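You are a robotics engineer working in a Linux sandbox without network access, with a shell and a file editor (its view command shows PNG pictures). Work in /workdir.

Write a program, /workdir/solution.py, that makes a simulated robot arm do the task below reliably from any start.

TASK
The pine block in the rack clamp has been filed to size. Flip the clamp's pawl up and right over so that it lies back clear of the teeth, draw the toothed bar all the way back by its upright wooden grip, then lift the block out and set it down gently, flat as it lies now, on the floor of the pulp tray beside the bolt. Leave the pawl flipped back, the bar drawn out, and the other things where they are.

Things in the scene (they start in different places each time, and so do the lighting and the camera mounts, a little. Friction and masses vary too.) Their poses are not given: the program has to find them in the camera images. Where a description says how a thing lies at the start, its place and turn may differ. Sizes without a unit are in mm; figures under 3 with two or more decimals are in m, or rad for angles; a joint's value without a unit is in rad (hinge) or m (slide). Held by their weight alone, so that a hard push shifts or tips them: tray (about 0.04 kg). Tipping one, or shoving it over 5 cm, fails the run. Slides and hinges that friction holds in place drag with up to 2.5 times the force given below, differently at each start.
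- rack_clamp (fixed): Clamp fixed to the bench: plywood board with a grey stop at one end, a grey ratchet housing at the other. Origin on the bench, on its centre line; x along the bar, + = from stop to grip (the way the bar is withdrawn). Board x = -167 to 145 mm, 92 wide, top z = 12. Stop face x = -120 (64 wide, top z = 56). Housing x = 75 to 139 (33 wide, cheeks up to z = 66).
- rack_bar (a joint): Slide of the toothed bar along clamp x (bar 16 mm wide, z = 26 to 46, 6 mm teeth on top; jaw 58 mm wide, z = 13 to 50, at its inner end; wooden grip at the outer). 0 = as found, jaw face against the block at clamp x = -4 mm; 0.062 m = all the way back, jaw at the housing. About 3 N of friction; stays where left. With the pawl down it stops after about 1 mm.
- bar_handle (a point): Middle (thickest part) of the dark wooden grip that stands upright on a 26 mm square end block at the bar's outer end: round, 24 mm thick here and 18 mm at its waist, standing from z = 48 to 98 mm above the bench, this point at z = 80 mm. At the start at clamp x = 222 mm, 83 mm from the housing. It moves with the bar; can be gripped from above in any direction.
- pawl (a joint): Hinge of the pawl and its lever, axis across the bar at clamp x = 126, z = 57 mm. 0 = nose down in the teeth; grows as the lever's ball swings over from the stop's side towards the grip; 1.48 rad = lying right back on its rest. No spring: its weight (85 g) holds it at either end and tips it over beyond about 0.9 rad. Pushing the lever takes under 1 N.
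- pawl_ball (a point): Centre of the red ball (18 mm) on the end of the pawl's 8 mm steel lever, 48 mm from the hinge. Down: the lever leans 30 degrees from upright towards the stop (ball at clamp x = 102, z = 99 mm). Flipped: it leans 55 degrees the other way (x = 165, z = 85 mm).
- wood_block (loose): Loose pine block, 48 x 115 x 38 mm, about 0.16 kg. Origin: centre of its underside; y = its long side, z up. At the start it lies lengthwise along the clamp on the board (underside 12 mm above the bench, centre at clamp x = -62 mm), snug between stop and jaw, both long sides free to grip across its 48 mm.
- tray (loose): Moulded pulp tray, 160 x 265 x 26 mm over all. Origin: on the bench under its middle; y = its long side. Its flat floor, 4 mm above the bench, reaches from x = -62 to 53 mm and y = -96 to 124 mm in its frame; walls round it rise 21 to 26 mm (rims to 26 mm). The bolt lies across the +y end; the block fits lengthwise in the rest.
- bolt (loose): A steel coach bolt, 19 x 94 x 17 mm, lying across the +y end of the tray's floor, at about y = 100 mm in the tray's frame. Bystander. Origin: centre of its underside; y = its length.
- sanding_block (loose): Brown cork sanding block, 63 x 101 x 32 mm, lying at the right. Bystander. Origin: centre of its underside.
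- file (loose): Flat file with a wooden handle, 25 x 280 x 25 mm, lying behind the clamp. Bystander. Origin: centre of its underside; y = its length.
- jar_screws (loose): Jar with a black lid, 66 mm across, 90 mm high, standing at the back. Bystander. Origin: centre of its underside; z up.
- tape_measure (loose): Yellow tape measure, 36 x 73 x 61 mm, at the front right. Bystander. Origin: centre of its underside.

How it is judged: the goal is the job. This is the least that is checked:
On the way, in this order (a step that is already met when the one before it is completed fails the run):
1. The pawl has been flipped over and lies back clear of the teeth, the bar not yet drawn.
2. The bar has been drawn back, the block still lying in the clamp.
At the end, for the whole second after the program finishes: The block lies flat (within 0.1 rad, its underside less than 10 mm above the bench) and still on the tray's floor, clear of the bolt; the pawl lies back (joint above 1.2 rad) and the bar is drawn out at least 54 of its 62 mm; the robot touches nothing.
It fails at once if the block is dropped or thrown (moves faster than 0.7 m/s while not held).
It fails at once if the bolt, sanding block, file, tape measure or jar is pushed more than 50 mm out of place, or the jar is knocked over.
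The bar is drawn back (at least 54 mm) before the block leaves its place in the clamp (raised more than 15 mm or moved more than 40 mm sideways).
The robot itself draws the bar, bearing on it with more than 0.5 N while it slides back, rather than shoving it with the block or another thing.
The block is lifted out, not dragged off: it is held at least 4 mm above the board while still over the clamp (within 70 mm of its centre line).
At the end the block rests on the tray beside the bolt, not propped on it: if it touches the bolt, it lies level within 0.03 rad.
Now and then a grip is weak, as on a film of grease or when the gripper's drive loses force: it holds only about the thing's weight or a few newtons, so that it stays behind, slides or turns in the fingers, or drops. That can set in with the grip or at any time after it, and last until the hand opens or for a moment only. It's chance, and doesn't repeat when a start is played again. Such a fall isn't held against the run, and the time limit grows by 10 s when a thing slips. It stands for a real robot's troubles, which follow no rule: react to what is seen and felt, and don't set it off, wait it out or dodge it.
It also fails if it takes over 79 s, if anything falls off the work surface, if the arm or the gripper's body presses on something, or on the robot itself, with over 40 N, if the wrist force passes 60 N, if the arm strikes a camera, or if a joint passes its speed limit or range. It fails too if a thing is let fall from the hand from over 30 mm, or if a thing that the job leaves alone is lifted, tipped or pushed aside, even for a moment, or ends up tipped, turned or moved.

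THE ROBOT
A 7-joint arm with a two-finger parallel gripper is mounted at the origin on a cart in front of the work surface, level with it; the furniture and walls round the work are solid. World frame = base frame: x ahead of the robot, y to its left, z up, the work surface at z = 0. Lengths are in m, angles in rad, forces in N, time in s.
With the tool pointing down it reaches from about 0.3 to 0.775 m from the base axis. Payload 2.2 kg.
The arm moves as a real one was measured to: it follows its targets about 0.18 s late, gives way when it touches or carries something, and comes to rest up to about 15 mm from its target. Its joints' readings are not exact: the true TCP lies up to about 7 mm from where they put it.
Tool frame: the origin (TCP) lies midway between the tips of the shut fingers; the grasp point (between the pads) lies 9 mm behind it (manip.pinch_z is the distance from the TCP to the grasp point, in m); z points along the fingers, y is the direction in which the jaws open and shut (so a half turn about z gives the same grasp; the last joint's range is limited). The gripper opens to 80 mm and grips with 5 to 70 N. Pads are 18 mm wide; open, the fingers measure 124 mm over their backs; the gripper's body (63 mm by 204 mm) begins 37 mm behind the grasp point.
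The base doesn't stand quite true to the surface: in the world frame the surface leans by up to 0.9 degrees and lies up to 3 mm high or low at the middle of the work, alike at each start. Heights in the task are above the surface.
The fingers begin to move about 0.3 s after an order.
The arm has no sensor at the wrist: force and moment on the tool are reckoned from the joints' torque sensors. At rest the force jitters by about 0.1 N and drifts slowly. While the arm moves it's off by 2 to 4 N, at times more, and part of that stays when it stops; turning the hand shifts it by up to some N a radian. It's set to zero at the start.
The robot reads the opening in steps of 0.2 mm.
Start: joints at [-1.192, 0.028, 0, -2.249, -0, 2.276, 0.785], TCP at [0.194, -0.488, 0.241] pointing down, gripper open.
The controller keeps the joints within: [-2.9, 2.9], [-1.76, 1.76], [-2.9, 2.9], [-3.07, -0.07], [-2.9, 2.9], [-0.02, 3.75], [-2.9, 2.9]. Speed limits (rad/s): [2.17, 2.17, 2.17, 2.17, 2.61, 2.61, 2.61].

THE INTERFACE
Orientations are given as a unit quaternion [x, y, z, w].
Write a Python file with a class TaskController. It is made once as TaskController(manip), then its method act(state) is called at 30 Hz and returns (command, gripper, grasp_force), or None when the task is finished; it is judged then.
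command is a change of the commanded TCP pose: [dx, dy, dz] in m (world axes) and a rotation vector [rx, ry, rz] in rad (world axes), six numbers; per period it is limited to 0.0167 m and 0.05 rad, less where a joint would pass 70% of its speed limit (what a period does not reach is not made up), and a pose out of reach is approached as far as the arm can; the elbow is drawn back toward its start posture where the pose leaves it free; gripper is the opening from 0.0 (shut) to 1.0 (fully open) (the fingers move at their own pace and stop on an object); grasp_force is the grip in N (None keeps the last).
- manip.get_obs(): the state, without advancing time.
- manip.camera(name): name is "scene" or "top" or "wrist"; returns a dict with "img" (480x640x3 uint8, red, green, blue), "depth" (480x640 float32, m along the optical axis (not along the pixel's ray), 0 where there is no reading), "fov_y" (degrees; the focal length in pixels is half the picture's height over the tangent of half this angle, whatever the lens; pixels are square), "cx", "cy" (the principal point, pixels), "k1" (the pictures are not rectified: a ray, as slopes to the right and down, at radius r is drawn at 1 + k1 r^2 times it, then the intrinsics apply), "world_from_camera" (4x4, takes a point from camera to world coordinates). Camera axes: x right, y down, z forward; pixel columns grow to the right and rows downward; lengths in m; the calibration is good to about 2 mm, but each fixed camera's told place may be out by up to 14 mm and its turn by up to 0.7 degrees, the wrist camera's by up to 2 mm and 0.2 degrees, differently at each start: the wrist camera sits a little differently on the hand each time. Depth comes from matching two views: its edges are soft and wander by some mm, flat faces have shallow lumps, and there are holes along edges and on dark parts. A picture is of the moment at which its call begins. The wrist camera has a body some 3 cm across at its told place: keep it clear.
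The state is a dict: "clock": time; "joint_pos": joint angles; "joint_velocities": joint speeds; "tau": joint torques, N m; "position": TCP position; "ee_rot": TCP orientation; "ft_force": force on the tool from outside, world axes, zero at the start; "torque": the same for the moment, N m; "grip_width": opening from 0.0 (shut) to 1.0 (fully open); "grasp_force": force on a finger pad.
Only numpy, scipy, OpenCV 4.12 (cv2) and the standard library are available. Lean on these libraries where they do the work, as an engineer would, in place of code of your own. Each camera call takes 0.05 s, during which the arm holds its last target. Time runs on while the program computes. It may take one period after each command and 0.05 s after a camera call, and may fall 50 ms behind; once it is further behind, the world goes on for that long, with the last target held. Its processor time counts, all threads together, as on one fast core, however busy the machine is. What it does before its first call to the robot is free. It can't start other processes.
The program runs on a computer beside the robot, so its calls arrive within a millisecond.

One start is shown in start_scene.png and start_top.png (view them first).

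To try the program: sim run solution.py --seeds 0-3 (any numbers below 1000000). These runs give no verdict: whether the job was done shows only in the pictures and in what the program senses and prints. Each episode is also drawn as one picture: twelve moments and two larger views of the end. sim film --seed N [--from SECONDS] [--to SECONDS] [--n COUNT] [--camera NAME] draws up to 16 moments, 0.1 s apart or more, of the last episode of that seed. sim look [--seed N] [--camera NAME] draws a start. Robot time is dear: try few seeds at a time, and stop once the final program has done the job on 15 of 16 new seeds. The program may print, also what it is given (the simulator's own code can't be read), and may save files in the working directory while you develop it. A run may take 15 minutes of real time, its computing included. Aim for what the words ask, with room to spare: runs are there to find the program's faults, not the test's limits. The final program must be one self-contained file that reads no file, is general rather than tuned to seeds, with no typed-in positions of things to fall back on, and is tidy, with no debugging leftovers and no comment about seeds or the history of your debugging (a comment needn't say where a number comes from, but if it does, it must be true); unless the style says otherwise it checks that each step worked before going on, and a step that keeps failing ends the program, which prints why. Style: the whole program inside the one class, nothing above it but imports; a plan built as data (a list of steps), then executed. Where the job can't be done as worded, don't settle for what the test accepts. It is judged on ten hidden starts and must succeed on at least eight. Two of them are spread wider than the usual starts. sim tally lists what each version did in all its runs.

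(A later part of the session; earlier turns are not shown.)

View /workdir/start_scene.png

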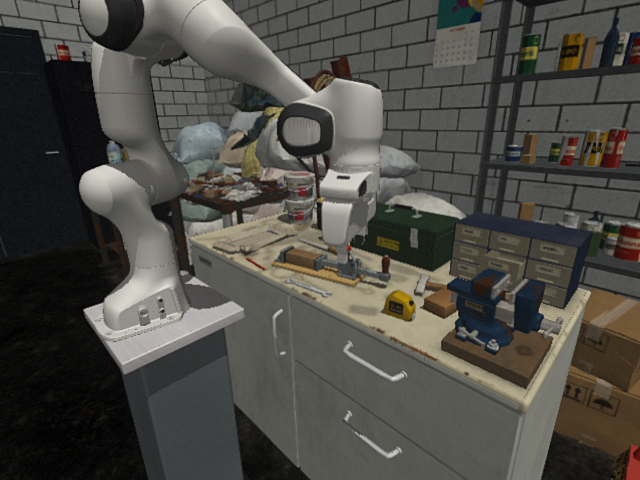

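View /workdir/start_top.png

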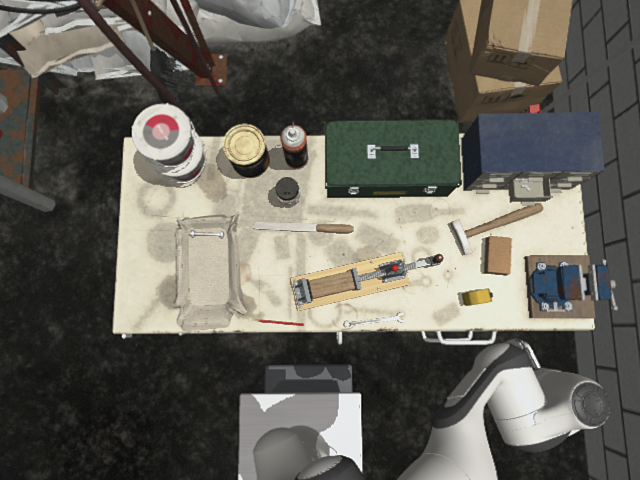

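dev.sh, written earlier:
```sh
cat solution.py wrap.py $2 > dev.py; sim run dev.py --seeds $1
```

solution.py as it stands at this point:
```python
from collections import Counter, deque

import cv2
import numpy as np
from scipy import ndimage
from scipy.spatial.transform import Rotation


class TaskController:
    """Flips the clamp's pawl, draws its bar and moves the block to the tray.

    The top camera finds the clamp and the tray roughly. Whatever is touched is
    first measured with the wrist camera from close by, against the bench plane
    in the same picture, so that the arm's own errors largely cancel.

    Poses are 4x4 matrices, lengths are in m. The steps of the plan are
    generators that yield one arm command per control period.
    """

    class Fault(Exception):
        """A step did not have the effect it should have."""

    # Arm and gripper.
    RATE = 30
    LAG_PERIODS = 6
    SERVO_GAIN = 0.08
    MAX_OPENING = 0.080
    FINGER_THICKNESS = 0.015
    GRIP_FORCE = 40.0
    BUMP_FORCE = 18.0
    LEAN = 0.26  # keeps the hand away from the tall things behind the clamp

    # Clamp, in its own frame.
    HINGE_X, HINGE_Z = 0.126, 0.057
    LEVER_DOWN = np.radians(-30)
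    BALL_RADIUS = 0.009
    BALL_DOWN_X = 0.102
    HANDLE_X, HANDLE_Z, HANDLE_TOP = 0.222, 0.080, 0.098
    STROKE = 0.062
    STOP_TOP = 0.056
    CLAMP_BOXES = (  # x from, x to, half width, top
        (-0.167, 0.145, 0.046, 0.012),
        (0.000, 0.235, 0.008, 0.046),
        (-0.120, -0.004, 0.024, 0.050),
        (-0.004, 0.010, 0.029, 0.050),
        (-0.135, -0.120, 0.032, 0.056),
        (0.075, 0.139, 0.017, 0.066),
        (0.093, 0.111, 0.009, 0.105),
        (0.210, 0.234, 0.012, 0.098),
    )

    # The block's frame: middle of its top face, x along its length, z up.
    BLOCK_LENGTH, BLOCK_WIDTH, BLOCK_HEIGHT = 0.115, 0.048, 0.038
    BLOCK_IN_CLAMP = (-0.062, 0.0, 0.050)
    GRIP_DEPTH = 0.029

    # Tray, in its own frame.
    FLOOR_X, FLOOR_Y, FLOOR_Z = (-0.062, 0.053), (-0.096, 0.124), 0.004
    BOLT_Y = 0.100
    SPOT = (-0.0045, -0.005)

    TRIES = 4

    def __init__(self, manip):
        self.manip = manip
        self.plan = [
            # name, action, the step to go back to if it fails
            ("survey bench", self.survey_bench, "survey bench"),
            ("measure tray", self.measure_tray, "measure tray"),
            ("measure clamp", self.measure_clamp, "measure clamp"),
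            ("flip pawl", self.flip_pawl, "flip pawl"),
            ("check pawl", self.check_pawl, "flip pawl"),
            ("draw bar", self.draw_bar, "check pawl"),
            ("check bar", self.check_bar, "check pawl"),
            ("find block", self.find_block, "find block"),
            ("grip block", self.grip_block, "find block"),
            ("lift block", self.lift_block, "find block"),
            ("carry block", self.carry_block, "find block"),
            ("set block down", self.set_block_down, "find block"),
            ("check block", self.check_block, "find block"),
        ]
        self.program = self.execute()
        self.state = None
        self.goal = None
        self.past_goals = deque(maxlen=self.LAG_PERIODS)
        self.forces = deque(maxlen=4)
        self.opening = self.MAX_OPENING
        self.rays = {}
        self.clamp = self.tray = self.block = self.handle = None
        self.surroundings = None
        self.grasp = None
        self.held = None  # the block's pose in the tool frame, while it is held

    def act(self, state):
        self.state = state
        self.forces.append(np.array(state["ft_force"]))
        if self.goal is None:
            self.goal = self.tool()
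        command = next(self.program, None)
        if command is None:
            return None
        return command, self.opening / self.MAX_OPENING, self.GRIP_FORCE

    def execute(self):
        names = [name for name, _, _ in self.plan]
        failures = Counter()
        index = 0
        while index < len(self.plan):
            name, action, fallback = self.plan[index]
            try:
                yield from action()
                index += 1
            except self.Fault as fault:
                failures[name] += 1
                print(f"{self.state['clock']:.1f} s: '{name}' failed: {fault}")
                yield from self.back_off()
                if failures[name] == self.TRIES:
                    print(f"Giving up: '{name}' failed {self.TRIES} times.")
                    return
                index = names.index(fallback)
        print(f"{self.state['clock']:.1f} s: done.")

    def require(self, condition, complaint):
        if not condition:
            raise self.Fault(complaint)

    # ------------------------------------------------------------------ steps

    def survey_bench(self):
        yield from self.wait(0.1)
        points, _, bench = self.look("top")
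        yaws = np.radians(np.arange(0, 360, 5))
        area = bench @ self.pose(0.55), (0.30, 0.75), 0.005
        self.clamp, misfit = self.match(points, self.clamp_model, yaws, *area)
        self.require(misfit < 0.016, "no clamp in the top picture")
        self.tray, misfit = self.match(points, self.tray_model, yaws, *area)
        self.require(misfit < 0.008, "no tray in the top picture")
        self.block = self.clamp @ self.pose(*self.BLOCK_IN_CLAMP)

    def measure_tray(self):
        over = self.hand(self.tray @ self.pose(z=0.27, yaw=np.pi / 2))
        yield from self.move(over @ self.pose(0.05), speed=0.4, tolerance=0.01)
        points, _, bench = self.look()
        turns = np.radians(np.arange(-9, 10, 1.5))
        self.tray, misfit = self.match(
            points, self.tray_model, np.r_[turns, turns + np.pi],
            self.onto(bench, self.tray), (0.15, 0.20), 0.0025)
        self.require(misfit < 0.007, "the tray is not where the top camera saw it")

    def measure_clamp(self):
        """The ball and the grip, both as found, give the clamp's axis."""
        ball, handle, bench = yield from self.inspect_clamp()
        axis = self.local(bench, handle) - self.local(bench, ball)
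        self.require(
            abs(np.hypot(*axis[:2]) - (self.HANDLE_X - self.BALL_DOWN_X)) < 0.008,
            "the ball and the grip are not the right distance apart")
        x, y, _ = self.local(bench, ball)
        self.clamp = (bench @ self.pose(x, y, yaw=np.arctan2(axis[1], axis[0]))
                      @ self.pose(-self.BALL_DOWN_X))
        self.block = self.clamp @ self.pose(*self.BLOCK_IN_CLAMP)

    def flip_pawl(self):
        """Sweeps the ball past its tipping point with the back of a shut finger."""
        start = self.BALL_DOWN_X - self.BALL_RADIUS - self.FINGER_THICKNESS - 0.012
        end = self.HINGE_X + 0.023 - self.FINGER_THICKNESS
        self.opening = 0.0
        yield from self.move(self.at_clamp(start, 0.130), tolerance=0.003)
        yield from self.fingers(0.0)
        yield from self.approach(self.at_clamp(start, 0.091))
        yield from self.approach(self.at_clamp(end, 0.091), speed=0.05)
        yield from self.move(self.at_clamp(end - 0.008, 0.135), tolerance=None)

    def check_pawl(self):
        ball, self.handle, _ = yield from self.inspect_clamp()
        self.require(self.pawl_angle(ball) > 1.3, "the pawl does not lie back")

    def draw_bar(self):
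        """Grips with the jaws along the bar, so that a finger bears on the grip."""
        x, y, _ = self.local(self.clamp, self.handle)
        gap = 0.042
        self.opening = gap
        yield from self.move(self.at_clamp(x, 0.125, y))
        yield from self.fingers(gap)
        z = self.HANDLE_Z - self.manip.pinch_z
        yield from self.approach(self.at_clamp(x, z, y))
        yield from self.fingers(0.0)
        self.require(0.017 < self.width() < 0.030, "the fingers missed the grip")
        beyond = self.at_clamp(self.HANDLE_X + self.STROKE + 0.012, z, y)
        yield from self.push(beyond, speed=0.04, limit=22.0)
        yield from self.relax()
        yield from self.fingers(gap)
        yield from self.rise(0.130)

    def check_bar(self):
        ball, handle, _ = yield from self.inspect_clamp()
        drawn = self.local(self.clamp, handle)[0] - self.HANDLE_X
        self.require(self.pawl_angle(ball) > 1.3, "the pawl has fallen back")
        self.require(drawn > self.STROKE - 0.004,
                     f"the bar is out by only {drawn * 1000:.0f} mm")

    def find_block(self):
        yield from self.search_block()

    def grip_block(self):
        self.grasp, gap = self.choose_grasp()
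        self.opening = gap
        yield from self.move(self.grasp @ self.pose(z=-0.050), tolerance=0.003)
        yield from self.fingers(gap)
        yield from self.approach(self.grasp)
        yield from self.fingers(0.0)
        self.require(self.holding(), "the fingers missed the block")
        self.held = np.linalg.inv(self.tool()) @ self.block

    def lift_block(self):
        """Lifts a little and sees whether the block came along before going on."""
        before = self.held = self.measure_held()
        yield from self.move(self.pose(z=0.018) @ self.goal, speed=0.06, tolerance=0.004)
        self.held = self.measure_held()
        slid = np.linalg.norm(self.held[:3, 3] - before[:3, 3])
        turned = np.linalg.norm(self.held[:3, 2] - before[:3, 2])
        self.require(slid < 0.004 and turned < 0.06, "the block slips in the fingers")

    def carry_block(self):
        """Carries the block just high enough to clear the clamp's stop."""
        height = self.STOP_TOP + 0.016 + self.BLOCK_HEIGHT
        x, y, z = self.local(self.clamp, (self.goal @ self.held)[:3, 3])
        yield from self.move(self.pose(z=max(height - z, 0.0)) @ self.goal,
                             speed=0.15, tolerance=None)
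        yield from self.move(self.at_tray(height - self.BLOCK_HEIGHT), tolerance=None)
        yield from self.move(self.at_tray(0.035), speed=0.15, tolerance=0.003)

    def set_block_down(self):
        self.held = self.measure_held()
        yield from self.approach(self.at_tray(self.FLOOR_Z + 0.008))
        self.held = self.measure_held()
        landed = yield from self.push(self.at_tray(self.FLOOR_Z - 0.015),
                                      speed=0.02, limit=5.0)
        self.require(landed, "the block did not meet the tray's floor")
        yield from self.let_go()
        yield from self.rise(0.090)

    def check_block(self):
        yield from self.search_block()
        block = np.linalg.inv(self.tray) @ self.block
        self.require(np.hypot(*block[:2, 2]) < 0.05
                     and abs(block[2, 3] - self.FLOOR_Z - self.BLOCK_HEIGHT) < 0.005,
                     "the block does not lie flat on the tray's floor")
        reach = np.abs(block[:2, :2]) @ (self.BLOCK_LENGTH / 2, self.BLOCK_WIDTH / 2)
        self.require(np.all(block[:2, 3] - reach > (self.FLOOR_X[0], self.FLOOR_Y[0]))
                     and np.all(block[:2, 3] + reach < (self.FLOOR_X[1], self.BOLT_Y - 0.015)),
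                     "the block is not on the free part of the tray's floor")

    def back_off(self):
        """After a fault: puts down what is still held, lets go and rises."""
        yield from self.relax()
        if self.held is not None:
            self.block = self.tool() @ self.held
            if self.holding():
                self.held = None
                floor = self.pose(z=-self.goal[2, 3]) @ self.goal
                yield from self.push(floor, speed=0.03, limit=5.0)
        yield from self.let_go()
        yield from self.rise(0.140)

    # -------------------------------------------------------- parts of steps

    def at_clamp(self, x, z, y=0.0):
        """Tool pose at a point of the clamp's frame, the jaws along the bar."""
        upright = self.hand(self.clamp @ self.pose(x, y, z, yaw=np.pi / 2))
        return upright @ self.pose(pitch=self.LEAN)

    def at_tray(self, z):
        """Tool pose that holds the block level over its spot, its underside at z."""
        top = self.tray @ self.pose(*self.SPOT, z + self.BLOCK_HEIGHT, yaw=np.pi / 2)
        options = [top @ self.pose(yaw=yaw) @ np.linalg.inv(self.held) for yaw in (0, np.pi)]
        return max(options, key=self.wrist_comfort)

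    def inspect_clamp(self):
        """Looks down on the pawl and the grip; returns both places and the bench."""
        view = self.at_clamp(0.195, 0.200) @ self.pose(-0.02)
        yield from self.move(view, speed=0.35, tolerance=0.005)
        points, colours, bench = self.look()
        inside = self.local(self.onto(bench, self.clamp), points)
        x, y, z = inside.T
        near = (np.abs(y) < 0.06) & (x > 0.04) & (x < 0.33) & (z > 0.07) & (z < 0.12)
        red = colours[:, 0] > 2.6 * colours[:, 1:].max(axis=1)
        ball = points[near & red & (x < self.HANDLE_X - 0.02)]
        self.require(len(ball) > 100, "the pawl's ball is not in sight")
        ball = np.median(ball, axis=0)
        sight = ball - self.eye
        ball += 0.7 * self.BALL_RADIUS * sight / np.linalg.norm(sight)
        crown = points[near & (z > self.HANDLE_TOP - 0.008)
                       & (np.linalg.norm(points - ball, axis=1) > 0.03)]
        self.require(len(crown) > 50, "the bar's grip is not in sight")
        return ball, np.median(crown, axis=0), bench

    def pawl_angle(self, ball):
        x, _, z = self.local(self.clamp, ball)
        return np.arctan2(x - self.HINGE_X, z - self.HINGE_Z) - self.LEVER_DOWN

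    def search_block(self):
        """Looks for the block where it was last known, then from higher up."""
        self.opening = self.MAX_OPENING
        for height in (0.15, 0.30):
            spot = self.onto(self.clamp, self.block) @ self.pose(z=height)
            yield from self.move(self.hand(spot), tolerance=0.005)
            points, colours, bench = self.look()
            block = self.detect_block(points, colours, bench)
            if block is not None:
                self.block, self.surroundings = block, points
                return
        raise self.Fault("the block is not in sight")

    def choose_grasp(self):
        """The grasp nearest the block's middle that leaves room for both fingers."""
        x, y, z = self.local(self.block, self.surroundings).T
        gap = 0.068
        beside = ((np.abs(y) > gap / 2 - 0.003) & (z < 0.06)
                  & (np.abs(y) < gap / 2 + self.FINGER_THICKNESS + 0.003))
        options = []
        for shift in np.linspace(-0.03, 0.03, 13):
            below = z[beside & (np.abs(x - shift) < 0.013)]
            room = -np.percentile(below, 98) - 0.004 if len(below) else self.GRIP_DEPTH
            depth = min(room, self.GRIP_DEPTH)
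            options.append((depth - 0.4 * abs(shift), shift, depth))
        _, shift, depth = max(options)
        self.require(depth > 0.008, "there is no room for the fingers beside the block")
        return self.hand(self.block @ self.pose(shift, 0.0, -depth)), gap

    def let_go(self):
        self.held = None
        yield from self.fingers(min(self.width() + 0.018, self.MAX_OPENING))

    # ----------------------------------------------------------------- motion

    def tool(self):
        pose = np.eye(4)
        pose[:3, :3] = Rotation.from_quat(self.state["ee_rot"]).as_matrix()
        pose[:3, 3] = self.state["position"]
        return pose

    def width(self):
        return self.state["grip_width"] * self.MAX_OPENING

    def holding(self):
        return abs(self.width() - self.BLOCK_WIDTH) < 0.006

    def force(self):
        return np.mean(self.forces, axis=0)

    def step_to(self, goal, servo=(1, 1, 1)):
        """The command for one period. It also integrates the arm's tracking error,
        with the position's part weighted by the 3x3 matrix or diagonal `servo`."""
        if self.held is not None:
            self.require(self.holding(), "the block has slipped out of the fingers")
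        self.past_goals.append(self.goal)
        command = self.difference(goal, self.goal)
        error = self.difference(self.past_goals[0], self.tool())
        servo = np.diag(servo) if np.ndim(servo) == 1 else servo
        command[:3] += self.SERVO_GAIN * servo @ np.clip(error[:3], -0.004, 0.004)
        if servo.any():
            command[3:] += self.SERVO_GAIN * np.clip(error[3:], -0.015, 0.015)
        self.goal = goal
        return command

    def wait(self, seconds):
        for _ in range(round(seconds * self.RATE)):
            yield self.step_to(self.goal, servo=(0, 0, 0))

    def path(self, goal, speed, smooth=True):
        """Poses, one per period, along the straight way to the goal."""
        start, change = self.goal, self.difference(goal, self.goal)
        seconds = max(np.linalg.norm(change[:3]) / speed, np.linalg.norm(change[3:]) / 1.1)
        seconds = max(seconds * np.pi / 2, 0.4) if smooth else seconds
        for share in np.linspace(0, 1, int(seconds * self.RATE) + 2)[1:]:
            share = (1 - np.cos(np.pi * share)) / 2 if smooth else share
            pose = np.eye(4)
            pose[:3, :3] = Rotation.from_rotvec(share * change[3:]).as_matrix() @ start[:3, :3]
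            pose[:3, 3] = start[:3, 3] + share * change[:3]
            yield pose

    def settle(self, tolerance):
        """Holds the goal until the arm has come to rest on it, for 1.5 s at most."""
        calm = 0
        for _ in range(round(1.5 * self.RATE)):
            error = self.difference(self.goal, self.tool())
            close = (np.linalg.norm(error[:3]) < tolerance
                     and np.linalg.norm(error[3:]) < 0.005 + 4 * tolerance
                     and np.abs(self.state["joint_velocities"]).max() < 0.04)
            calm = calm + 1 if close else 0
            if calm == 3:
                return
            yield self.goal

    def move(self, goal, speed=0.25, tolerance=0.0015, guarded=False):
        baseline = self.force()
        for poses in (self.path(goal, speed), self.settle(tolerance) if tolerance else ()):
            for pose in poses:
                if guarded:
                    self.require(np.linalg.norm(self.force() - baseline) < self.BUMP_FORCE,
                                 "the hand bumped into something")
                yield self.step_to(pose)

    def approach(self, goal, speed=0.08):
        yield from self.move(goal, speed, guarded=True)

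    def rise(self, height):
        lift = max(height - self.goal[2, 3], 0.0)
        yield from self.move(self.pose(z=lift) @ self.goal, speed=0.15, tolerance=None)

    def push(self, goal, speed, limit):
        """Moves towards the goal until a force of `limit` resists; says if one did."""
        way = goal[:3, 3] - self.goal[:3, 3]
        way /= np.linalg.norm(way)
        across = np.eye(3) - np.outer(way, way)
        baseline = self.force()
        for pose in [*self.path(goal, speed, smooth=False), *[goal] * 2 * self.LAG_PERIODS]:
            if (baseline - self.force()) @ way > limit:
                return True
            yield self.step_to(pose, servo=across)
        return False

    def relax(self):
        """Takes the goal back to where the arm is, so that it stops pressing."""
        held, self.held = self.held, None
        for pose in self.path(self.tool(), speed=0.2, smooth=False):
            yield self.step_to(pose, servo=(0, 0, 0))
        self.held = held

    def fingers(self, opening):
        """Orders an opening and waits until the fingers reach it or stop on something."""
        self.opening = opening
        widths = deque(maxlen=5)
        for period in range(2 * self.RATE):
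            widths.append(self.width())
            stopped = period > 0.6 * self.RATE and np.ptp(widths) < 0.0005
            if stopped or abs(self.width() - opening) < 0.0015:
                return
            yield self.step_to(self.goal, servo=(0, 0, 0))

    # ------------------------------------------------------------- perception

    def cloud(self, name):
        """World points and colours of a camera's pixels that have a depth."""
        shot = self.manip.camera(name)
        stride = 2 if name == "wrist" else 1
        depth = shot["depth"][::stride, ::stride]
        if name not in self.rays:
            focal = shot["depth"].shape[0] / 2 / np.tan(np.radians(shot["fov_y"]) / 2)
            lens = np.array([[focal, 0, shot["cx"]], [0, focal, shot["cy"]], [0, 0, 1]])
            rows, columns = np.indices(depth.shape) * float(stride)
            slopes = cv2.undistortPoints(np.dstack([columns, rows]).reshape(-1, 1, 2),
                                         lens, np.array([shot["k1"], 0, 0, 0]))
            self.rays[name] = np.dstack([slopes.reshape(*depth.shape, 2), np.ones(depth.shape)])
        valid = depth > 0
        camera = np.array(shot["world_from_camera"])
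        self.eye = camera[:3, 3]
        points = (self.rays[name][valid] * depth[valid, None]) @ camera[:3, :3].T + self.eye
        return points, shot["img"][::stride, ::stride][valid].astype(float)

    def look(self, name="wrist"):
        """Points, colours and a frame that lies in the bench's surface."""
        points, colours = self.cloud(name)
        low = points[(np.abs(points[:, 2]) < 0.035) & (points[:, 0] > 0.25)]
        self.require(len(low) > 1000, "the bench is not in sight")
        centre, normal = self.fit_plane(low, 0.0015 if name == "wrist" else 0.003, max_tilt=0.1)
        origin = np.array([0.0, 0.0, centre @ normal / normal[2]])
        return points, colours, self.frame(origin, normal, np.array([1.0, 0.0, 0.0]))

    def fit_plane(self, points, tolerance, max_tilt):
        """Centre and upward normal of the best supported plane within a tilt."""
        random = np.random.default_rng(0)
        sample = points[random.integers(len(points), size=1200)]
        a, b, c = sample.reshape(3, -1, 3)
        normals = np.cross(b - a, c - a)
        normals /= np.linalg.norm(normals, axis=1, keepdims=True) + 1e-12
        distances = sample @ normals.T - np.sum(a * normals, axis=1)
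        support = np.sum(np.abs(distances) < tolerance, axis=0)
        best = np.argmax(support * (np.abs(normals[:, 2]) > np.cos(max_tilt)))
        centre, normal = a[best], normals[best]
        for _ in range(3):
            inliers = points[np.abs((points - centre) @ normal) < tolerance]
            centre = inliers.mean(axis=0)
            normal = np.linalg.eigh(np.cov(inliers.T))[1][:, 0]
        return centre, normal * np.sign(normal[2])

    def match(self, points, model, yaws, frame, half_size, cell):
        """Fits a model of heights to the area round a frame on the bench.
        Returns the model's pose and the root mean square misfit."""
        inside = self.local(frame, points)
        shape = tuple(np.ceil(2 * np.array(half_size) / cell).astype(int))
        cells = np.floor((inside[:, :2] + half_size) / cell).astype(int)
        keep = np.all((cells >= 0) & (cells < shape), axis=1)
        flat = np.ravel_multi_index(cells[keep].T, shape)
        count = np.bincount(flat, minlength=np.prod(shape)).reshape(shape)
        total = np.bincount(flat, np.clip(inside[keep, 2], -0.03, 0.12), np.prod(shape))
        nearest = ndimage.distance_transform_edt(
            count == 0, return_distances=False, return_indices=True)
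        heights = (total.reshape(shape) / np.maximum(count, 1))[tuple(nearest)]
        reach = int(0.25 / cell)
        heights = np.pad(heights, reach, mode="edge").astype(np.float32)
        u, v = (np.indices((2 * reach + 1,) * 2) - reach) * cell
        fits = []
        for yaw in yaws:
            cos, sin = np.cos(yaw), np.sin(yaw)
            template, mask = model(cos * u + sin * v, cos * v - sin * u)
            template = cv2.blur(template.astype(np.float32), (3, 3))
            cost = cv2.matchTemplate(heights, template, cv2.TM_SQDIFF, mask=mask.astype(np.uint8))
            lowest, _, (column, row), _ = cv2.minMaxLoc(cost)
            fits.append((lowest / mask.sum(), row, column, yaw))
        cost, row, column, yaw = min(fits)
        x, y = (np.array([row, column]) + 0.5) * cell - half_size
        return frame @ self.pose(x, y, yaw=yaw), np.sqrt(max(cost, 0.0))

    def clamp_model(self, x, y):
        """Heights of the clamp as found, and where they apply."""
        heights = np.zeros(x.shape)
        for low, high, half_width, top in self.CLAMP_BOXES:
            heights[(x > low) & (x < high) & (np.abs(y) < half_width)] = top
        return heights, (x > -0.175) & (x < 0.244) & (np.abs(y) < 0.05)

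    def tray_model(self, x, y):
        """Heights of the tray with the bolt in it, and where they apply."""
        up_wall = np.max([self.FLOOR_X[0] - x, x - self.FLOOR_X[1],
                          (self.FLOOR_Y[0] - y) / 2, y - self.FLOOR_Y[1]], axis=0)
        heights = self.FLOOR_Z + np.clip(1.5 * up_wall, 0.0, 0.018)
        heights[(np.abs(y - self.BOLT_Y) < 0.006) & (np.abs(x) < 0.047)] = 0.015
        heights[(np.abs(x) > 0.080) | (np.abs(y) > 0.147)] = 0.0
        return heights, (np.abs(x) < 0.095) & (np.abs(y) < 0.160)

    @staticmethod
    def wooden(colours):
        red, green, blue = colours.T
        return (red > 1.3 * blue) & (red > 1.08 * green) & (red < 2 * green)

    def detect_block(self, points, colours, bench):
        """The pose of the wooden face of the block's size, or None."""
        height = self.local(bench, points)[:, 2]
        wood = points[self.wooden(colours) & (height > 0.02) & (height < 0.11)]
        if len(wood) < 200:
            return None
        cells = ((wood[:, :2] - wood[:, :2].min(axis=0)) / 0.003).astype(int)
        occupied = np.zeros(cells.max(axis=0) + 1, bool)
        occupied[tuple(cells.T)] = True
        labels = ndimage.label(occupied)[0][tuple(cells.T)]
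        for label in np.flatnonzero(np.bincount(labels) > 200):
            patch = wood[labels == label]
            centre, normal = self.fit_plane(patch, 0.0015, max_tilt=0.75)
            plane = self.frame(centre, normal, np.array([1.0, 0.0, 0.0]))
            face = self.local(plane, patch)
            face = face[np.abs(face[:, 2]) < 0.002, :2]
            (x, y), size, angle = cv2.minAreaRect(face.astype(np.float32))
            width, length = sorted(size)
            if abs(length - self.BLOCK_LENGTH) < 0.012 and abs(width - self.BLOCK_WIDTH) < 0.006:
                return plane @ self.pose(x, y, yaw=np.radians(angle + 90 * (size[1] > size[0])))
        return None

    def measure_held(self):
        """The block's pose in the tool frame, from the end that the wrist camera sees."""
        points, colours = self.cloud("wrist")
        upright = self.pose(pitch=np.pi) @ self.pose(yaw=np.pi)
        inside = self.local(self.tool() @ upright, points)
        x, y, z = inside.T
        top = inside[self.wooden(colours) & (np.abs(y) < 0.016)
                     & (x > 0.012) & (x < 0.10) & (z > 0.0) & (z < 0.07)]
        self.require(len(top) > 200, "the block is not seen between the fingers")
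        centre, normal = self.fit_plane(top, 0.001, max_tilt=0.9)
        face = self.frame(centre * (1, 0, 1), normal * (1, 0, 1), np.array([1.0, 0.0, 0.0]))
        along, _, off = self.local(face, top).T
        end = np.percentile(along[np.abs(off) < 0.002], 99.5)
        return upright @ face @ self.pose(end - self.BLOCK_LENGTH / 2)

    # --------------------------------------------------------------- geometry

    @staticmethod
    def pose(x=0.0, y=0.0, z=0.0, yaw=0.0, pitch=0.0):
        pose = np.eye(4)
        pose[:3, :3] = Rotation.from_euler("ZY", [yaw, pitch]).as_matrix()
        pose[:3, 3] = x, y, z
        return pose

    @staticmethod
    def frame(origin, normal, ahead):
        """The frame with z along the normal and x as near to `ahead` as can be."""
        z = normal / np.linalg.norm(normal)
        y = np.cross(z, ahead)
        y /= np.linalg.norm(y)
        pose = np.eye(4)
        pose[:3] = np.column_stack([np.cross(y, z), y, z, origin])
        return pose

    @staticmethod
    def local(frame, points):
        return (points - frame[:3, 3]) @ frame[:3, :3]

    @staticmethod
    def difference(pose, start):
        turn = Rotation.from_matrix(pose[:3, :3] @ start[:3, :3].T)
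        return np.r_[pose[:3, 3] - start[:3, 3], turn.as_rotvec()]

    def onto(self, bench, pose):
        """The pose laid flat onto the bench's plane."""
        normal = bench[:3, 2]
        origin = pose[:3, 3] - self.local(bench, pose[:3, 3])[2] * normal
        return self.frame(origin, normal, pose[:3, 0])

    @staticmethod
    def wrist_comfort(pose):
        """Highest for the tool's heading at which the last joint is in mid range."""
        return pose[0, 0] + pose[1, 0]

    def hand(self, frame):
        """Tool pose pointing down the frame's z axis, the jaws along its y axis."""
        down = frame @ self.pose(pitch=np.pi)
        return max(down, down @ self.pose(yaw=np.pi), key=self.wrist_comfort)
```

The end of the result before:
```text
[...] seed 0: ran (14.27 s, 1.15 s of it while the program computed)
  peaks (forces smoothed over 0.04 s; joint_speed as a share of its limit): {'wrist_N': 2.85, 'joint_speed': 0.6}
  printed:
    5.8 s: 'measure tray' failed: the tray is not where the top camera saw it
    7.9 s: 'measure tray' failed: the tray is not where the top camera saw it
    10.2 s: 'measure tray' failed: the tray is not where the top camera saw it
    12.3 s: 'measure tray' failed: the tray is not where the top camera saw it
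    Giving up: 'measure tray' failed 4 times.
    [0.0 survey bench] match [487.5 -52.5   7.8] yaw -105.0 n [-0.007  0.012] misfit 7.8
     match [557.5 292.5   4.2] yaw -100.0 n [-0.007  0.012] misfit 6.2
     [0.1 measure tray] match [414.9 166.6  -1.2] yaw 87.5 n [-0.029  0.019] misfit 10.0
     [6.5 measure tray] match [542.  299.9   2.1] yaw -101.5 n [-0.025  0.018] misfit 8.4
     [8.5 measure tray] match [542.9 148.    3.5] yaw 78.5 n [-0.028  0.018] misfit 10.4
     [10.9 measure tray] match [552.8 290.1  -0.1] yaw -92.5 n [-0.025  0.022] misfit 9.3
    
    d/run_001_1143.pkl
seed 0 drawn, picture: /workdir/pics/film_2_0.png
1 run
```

```bash
cd /workdir; cat > ld.py <<'E'
import pickle,glob,cv2,numpy as np,sys,os
from solution import TaskController as T
np.set_printoptions(suppress=True,precision=3,linewidth=200)
class M:
    pinch_z=.0088
    def camera(s,n): return s.c
def load(k=-1):
    f=sorted(glob.glob('d/run*'))[k] if isinstance(k,int) else glob.glob('d/run_%s*'%k)[0]
    return pickle.load(open(f,'rb'))
def ctl(shot):
    m=M();t=T(m);m.c=shot[1];t.state=shot[2];return t
def ortho(t,p,F,cell=.001,h=.19):
    L=t.local(F,p);k=(abs(L[:,:2])<h).all(1);L=L[k];n=int(2*h/cell)+1
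    from scipy.interpolate import griddata
    g=np.mgrid[:n,:n]*cell-h
    return griddata(L[:,:2],L[:,2],(g[0],g[1]),method='nearest'),g
col=lambda z,hi=.035:cv2.applyColorMap(np.uint8(np.clip((z+.005)/hi,0,1)*255),cv2.COLORMAP_TURBO)
def sheet(ims,n=3,s=1):
    ims=[cv2.resize(i,None,fx=s,fy=s,interpolation=cv2.INTER_AREA) for i in ims]
    while len(ims)%n: ims.append(ims[0]*0)
    cv2.imwrite('m.png',np.vstack([np.hstack(ims[i:i+n]) for i in range(0,len(ims),n)]))
E
python3 - <<'E'
from ld import *
log,shots=load()
t=ctl(shots[1]);p,c,b=t.look()
F=t.onto(b,t.pose(.548,.295,0,np.radians(-100)))
a,g=ortho(t,p,F)
cv2.imwrite('m.png',np.hstack([shots[1][1]['img'][...,::-1],cv2.resize(col(a),(480,480)),cv2.resize(col(t.tray_model(*g)[0]),(480,480))]))
print((a[::4,190]*1e3).round()); print((a[190,::4]*1e3).round())
E
```

View /workdir/m.png

```text
[ 1. -1. -1.  0.  1.  0.  0.  0.  1. -0.  0. -2.  1. -0.  0. -1. -0.  1.  0. -2.  1.  1. -0.  2.  0.  3. 12. 17. 23. 23. 19. 15. 13.  8.  6.  4.  3.  3.  5.  4.  4.  3.  2.  4.  3.  3.  3.  3.  3.
  3.  4.  3.  2.  2.  3.  3.  6.  3.  3.  4.  3.  4.  8. 12. 17. 19. 24. 24. 20.  9.  1. -0. -1.  0. -1.  0. -0.  0.  0.  1. -1.  1. -0. -1.  0.  1.  1.  1.  1.  1. -0.  0. -0. -1. 12. 18.]
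[ 0. -1.  2. -0.  1.  1.  0.  2.  4. 12. 13. 19. 20. 22. 25. 25. 24. 24. 23. 20. 19. 16. 14.  9.  7.  6.  5.  3.  3.  1.  2.  3.  3.  3.  2.  3.  3.  3.  4.  4.  5.  3.  5.  4.  4.  3.  4.  3.  4.
  5.  6.  4.  4.  4.  4.  3.  3.  3.  3.  3.  5.  4.  4.  4.  4.  5.  3.  4.  4.  2.  2.  2.  7. 16.  9.  4.  3.  4.  4.  5.  6. 12. 17. 22. 25. 29. 26. 20.  5.  1.  0. -0.  1. -1. -0. -1.]
```

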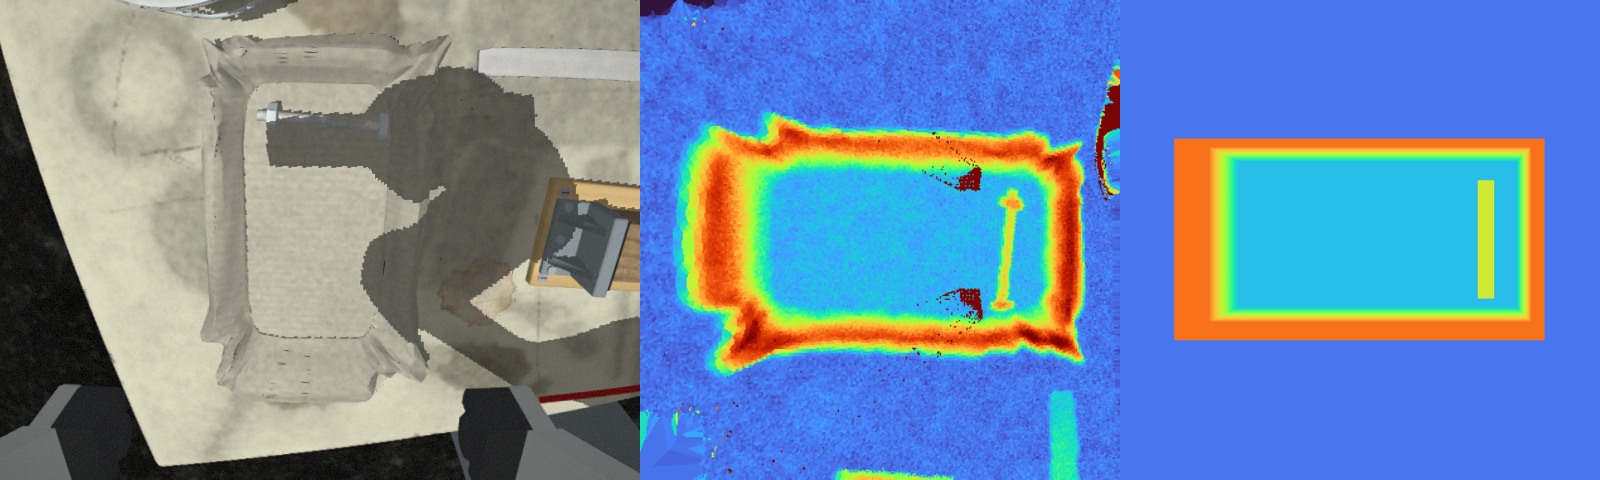

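```bash
cd /workdir; python3 - <<'E'
s=open('solution.py').read()
s=s.replace("""        heights = self.FLOOR_Z + np.clip(1.5 * up_wall, 0.0, 0.018)
""","""        heights = np.interp(up_wall, (0.0, 0.020, 0.026, 0.033), (self.FLOOR_Z, 0.024, 0.020, 0.0))
""")
s=s.replace("""        heights[(np.abs(x) > 0.080) | (np.abs(y) > 0.147)] = 0.0
        return heights, (np.abs(x) < 0.095) & (np.abs(y) < 0.160)""","""        return heights, up_wall < 0.036""")
s=s.replace('mode="edge")','constant_values=-0.03)').replace("(0.15, 0.20), 0.0025","(0.16, 0.23), 0.0025")
s=s.replace("""        points, colours = self.cloud(name)
        low""","""        points, colours = self.cloud(name)
        fingers = np.all(np.abs(self.local(self.tool(), points) + (0, 0, 0.03))
                         < (0.03, 0.09, 0.05), axis=1)
        points, colours = points[~fingers], colours[~fingers]
        low""")
open('solution.py','w').write(s)
from ld import *
log,shots=load()
t=ctl(shots[0]);p,_,b=t.look('top')
tr,mf=t.match(p,t.tray_model,np.radians(np.arange(0,360,5)),b@t.pose(.55),(.3,.75),.005);print(tr,mf)
t=ctl(shots[1]);p,c,b=t.look();tu=np.radians(np.arange(-9,10,1.5))
for k in(0,np.pi):print(t.match(p,t.tray_model,tu+k,t.onto(b,tr),(.16,.23),.0025))
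E
bash dev.sh 0
```

```text
[[-0.174  0.985 -0.007  0.552]
 [-0.985 -0.174  0.012  0.293]
 [ 0.01   0.008  1.     0.004]
 [ 0.     0.     0.     1.   ]] 0.005130492271776139
(array([[-0.199,  0.979, -0.029,  0.553],
       [-0.98 , -0.199,  0.019,  0.289],
       [ 0.013,  0.032,  0.999,  0.001],
       [ 0.   ,  0.   ,  0.   ,  1.   ]]), np.float64(0.005452202052733479))
(array([[ 0.148, -0.989, -0.029,  0.554],
       [ 0.989,  0.147,  0.019,  0.296],
       [-0.014, -0.031,  0.999,  0.   ],
       [ 0.   ,  0.   ,  0.   ,  1.   ]]), np.float64(0.006862468092217768))
seed 0: ran (64.31 s, 0.82 s of it while the program computed)
  peaks (forces smoothed over 0.04 s; joint_speed as a share of its limit): {'wrist_N': 22.27, 'joint_speed': 0.39}
  printed:
    28.7 s: 'check bar' failed: the bar is out by only 47 mm
    40.6 s: 'check bar' failed: the bar is out by only 54 mm
    51.3 s: 'check bar' failed: the bar is out by only 53 mm
    61.9 s: 'check bar' failed: the bar is out by only 54 mm
    Giving up: 'check bar' failed 4 times.
    [0.0 survey bench] match [487.5 -52.5   7.8] yaw -105.0 n [-0.007  0.012] misfit 7.8
     match [552.5 292.5   4.1] yaw -100.0 n [-0.007  0.012] misfit 5.1
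     [0.1 measure tray] match [553.2 288.5   0.6] yaw -101.5 n [-0.029  0.019] misfit 5.5
     [5.8 measure clamp] ball [102.   -4.4  96.4] a=-0.02 handle [221.4  -1.1  94.8]
     [10.0 flip pawl] [16.8 check pawl] ball [165.7  -0.7  85.2] a=1.48 handle [215.9   3.5  94.8]
     [17.9 draw bar] [26.6 check bar] ball [165.8  -0.7  85.2] a=1.48 handle [268.7   3.4  94.2]
     [29.7 check pawl] ball [165.6  -0.5  84.8] a=1.48 handle [268.9   3.7  94.2]
     [30.8 draw bar] [38.5 check bar] ball [165.7  -0.5  85.1] a=1.48 handle [275.9   3.5  94. ]
     [41.7 check pawl] ball [165.7  -0.7  85.1] a=1.48 handle [275.9   3.4  93.8]
     [42.4 draw bar] [49.3 check bar] ball [165.6  -0.8  84.9] a=1.48 handle [275.5   3.8  93.8]
     [52.4 check pawl] ball [165.6  -0.7  84.9] a=1.48 handle [275.4   3.6  94. ]
     [52.9 draw bar] [59.9 check bar] ball [165.7  -0.6  84.9] a=1.48 handle [275.6   3.3  94. ]
    
    d/run_002_1215.pkl
seed 0 drawn, picture: /workdir/pics/film_3_0.png
1 run
```

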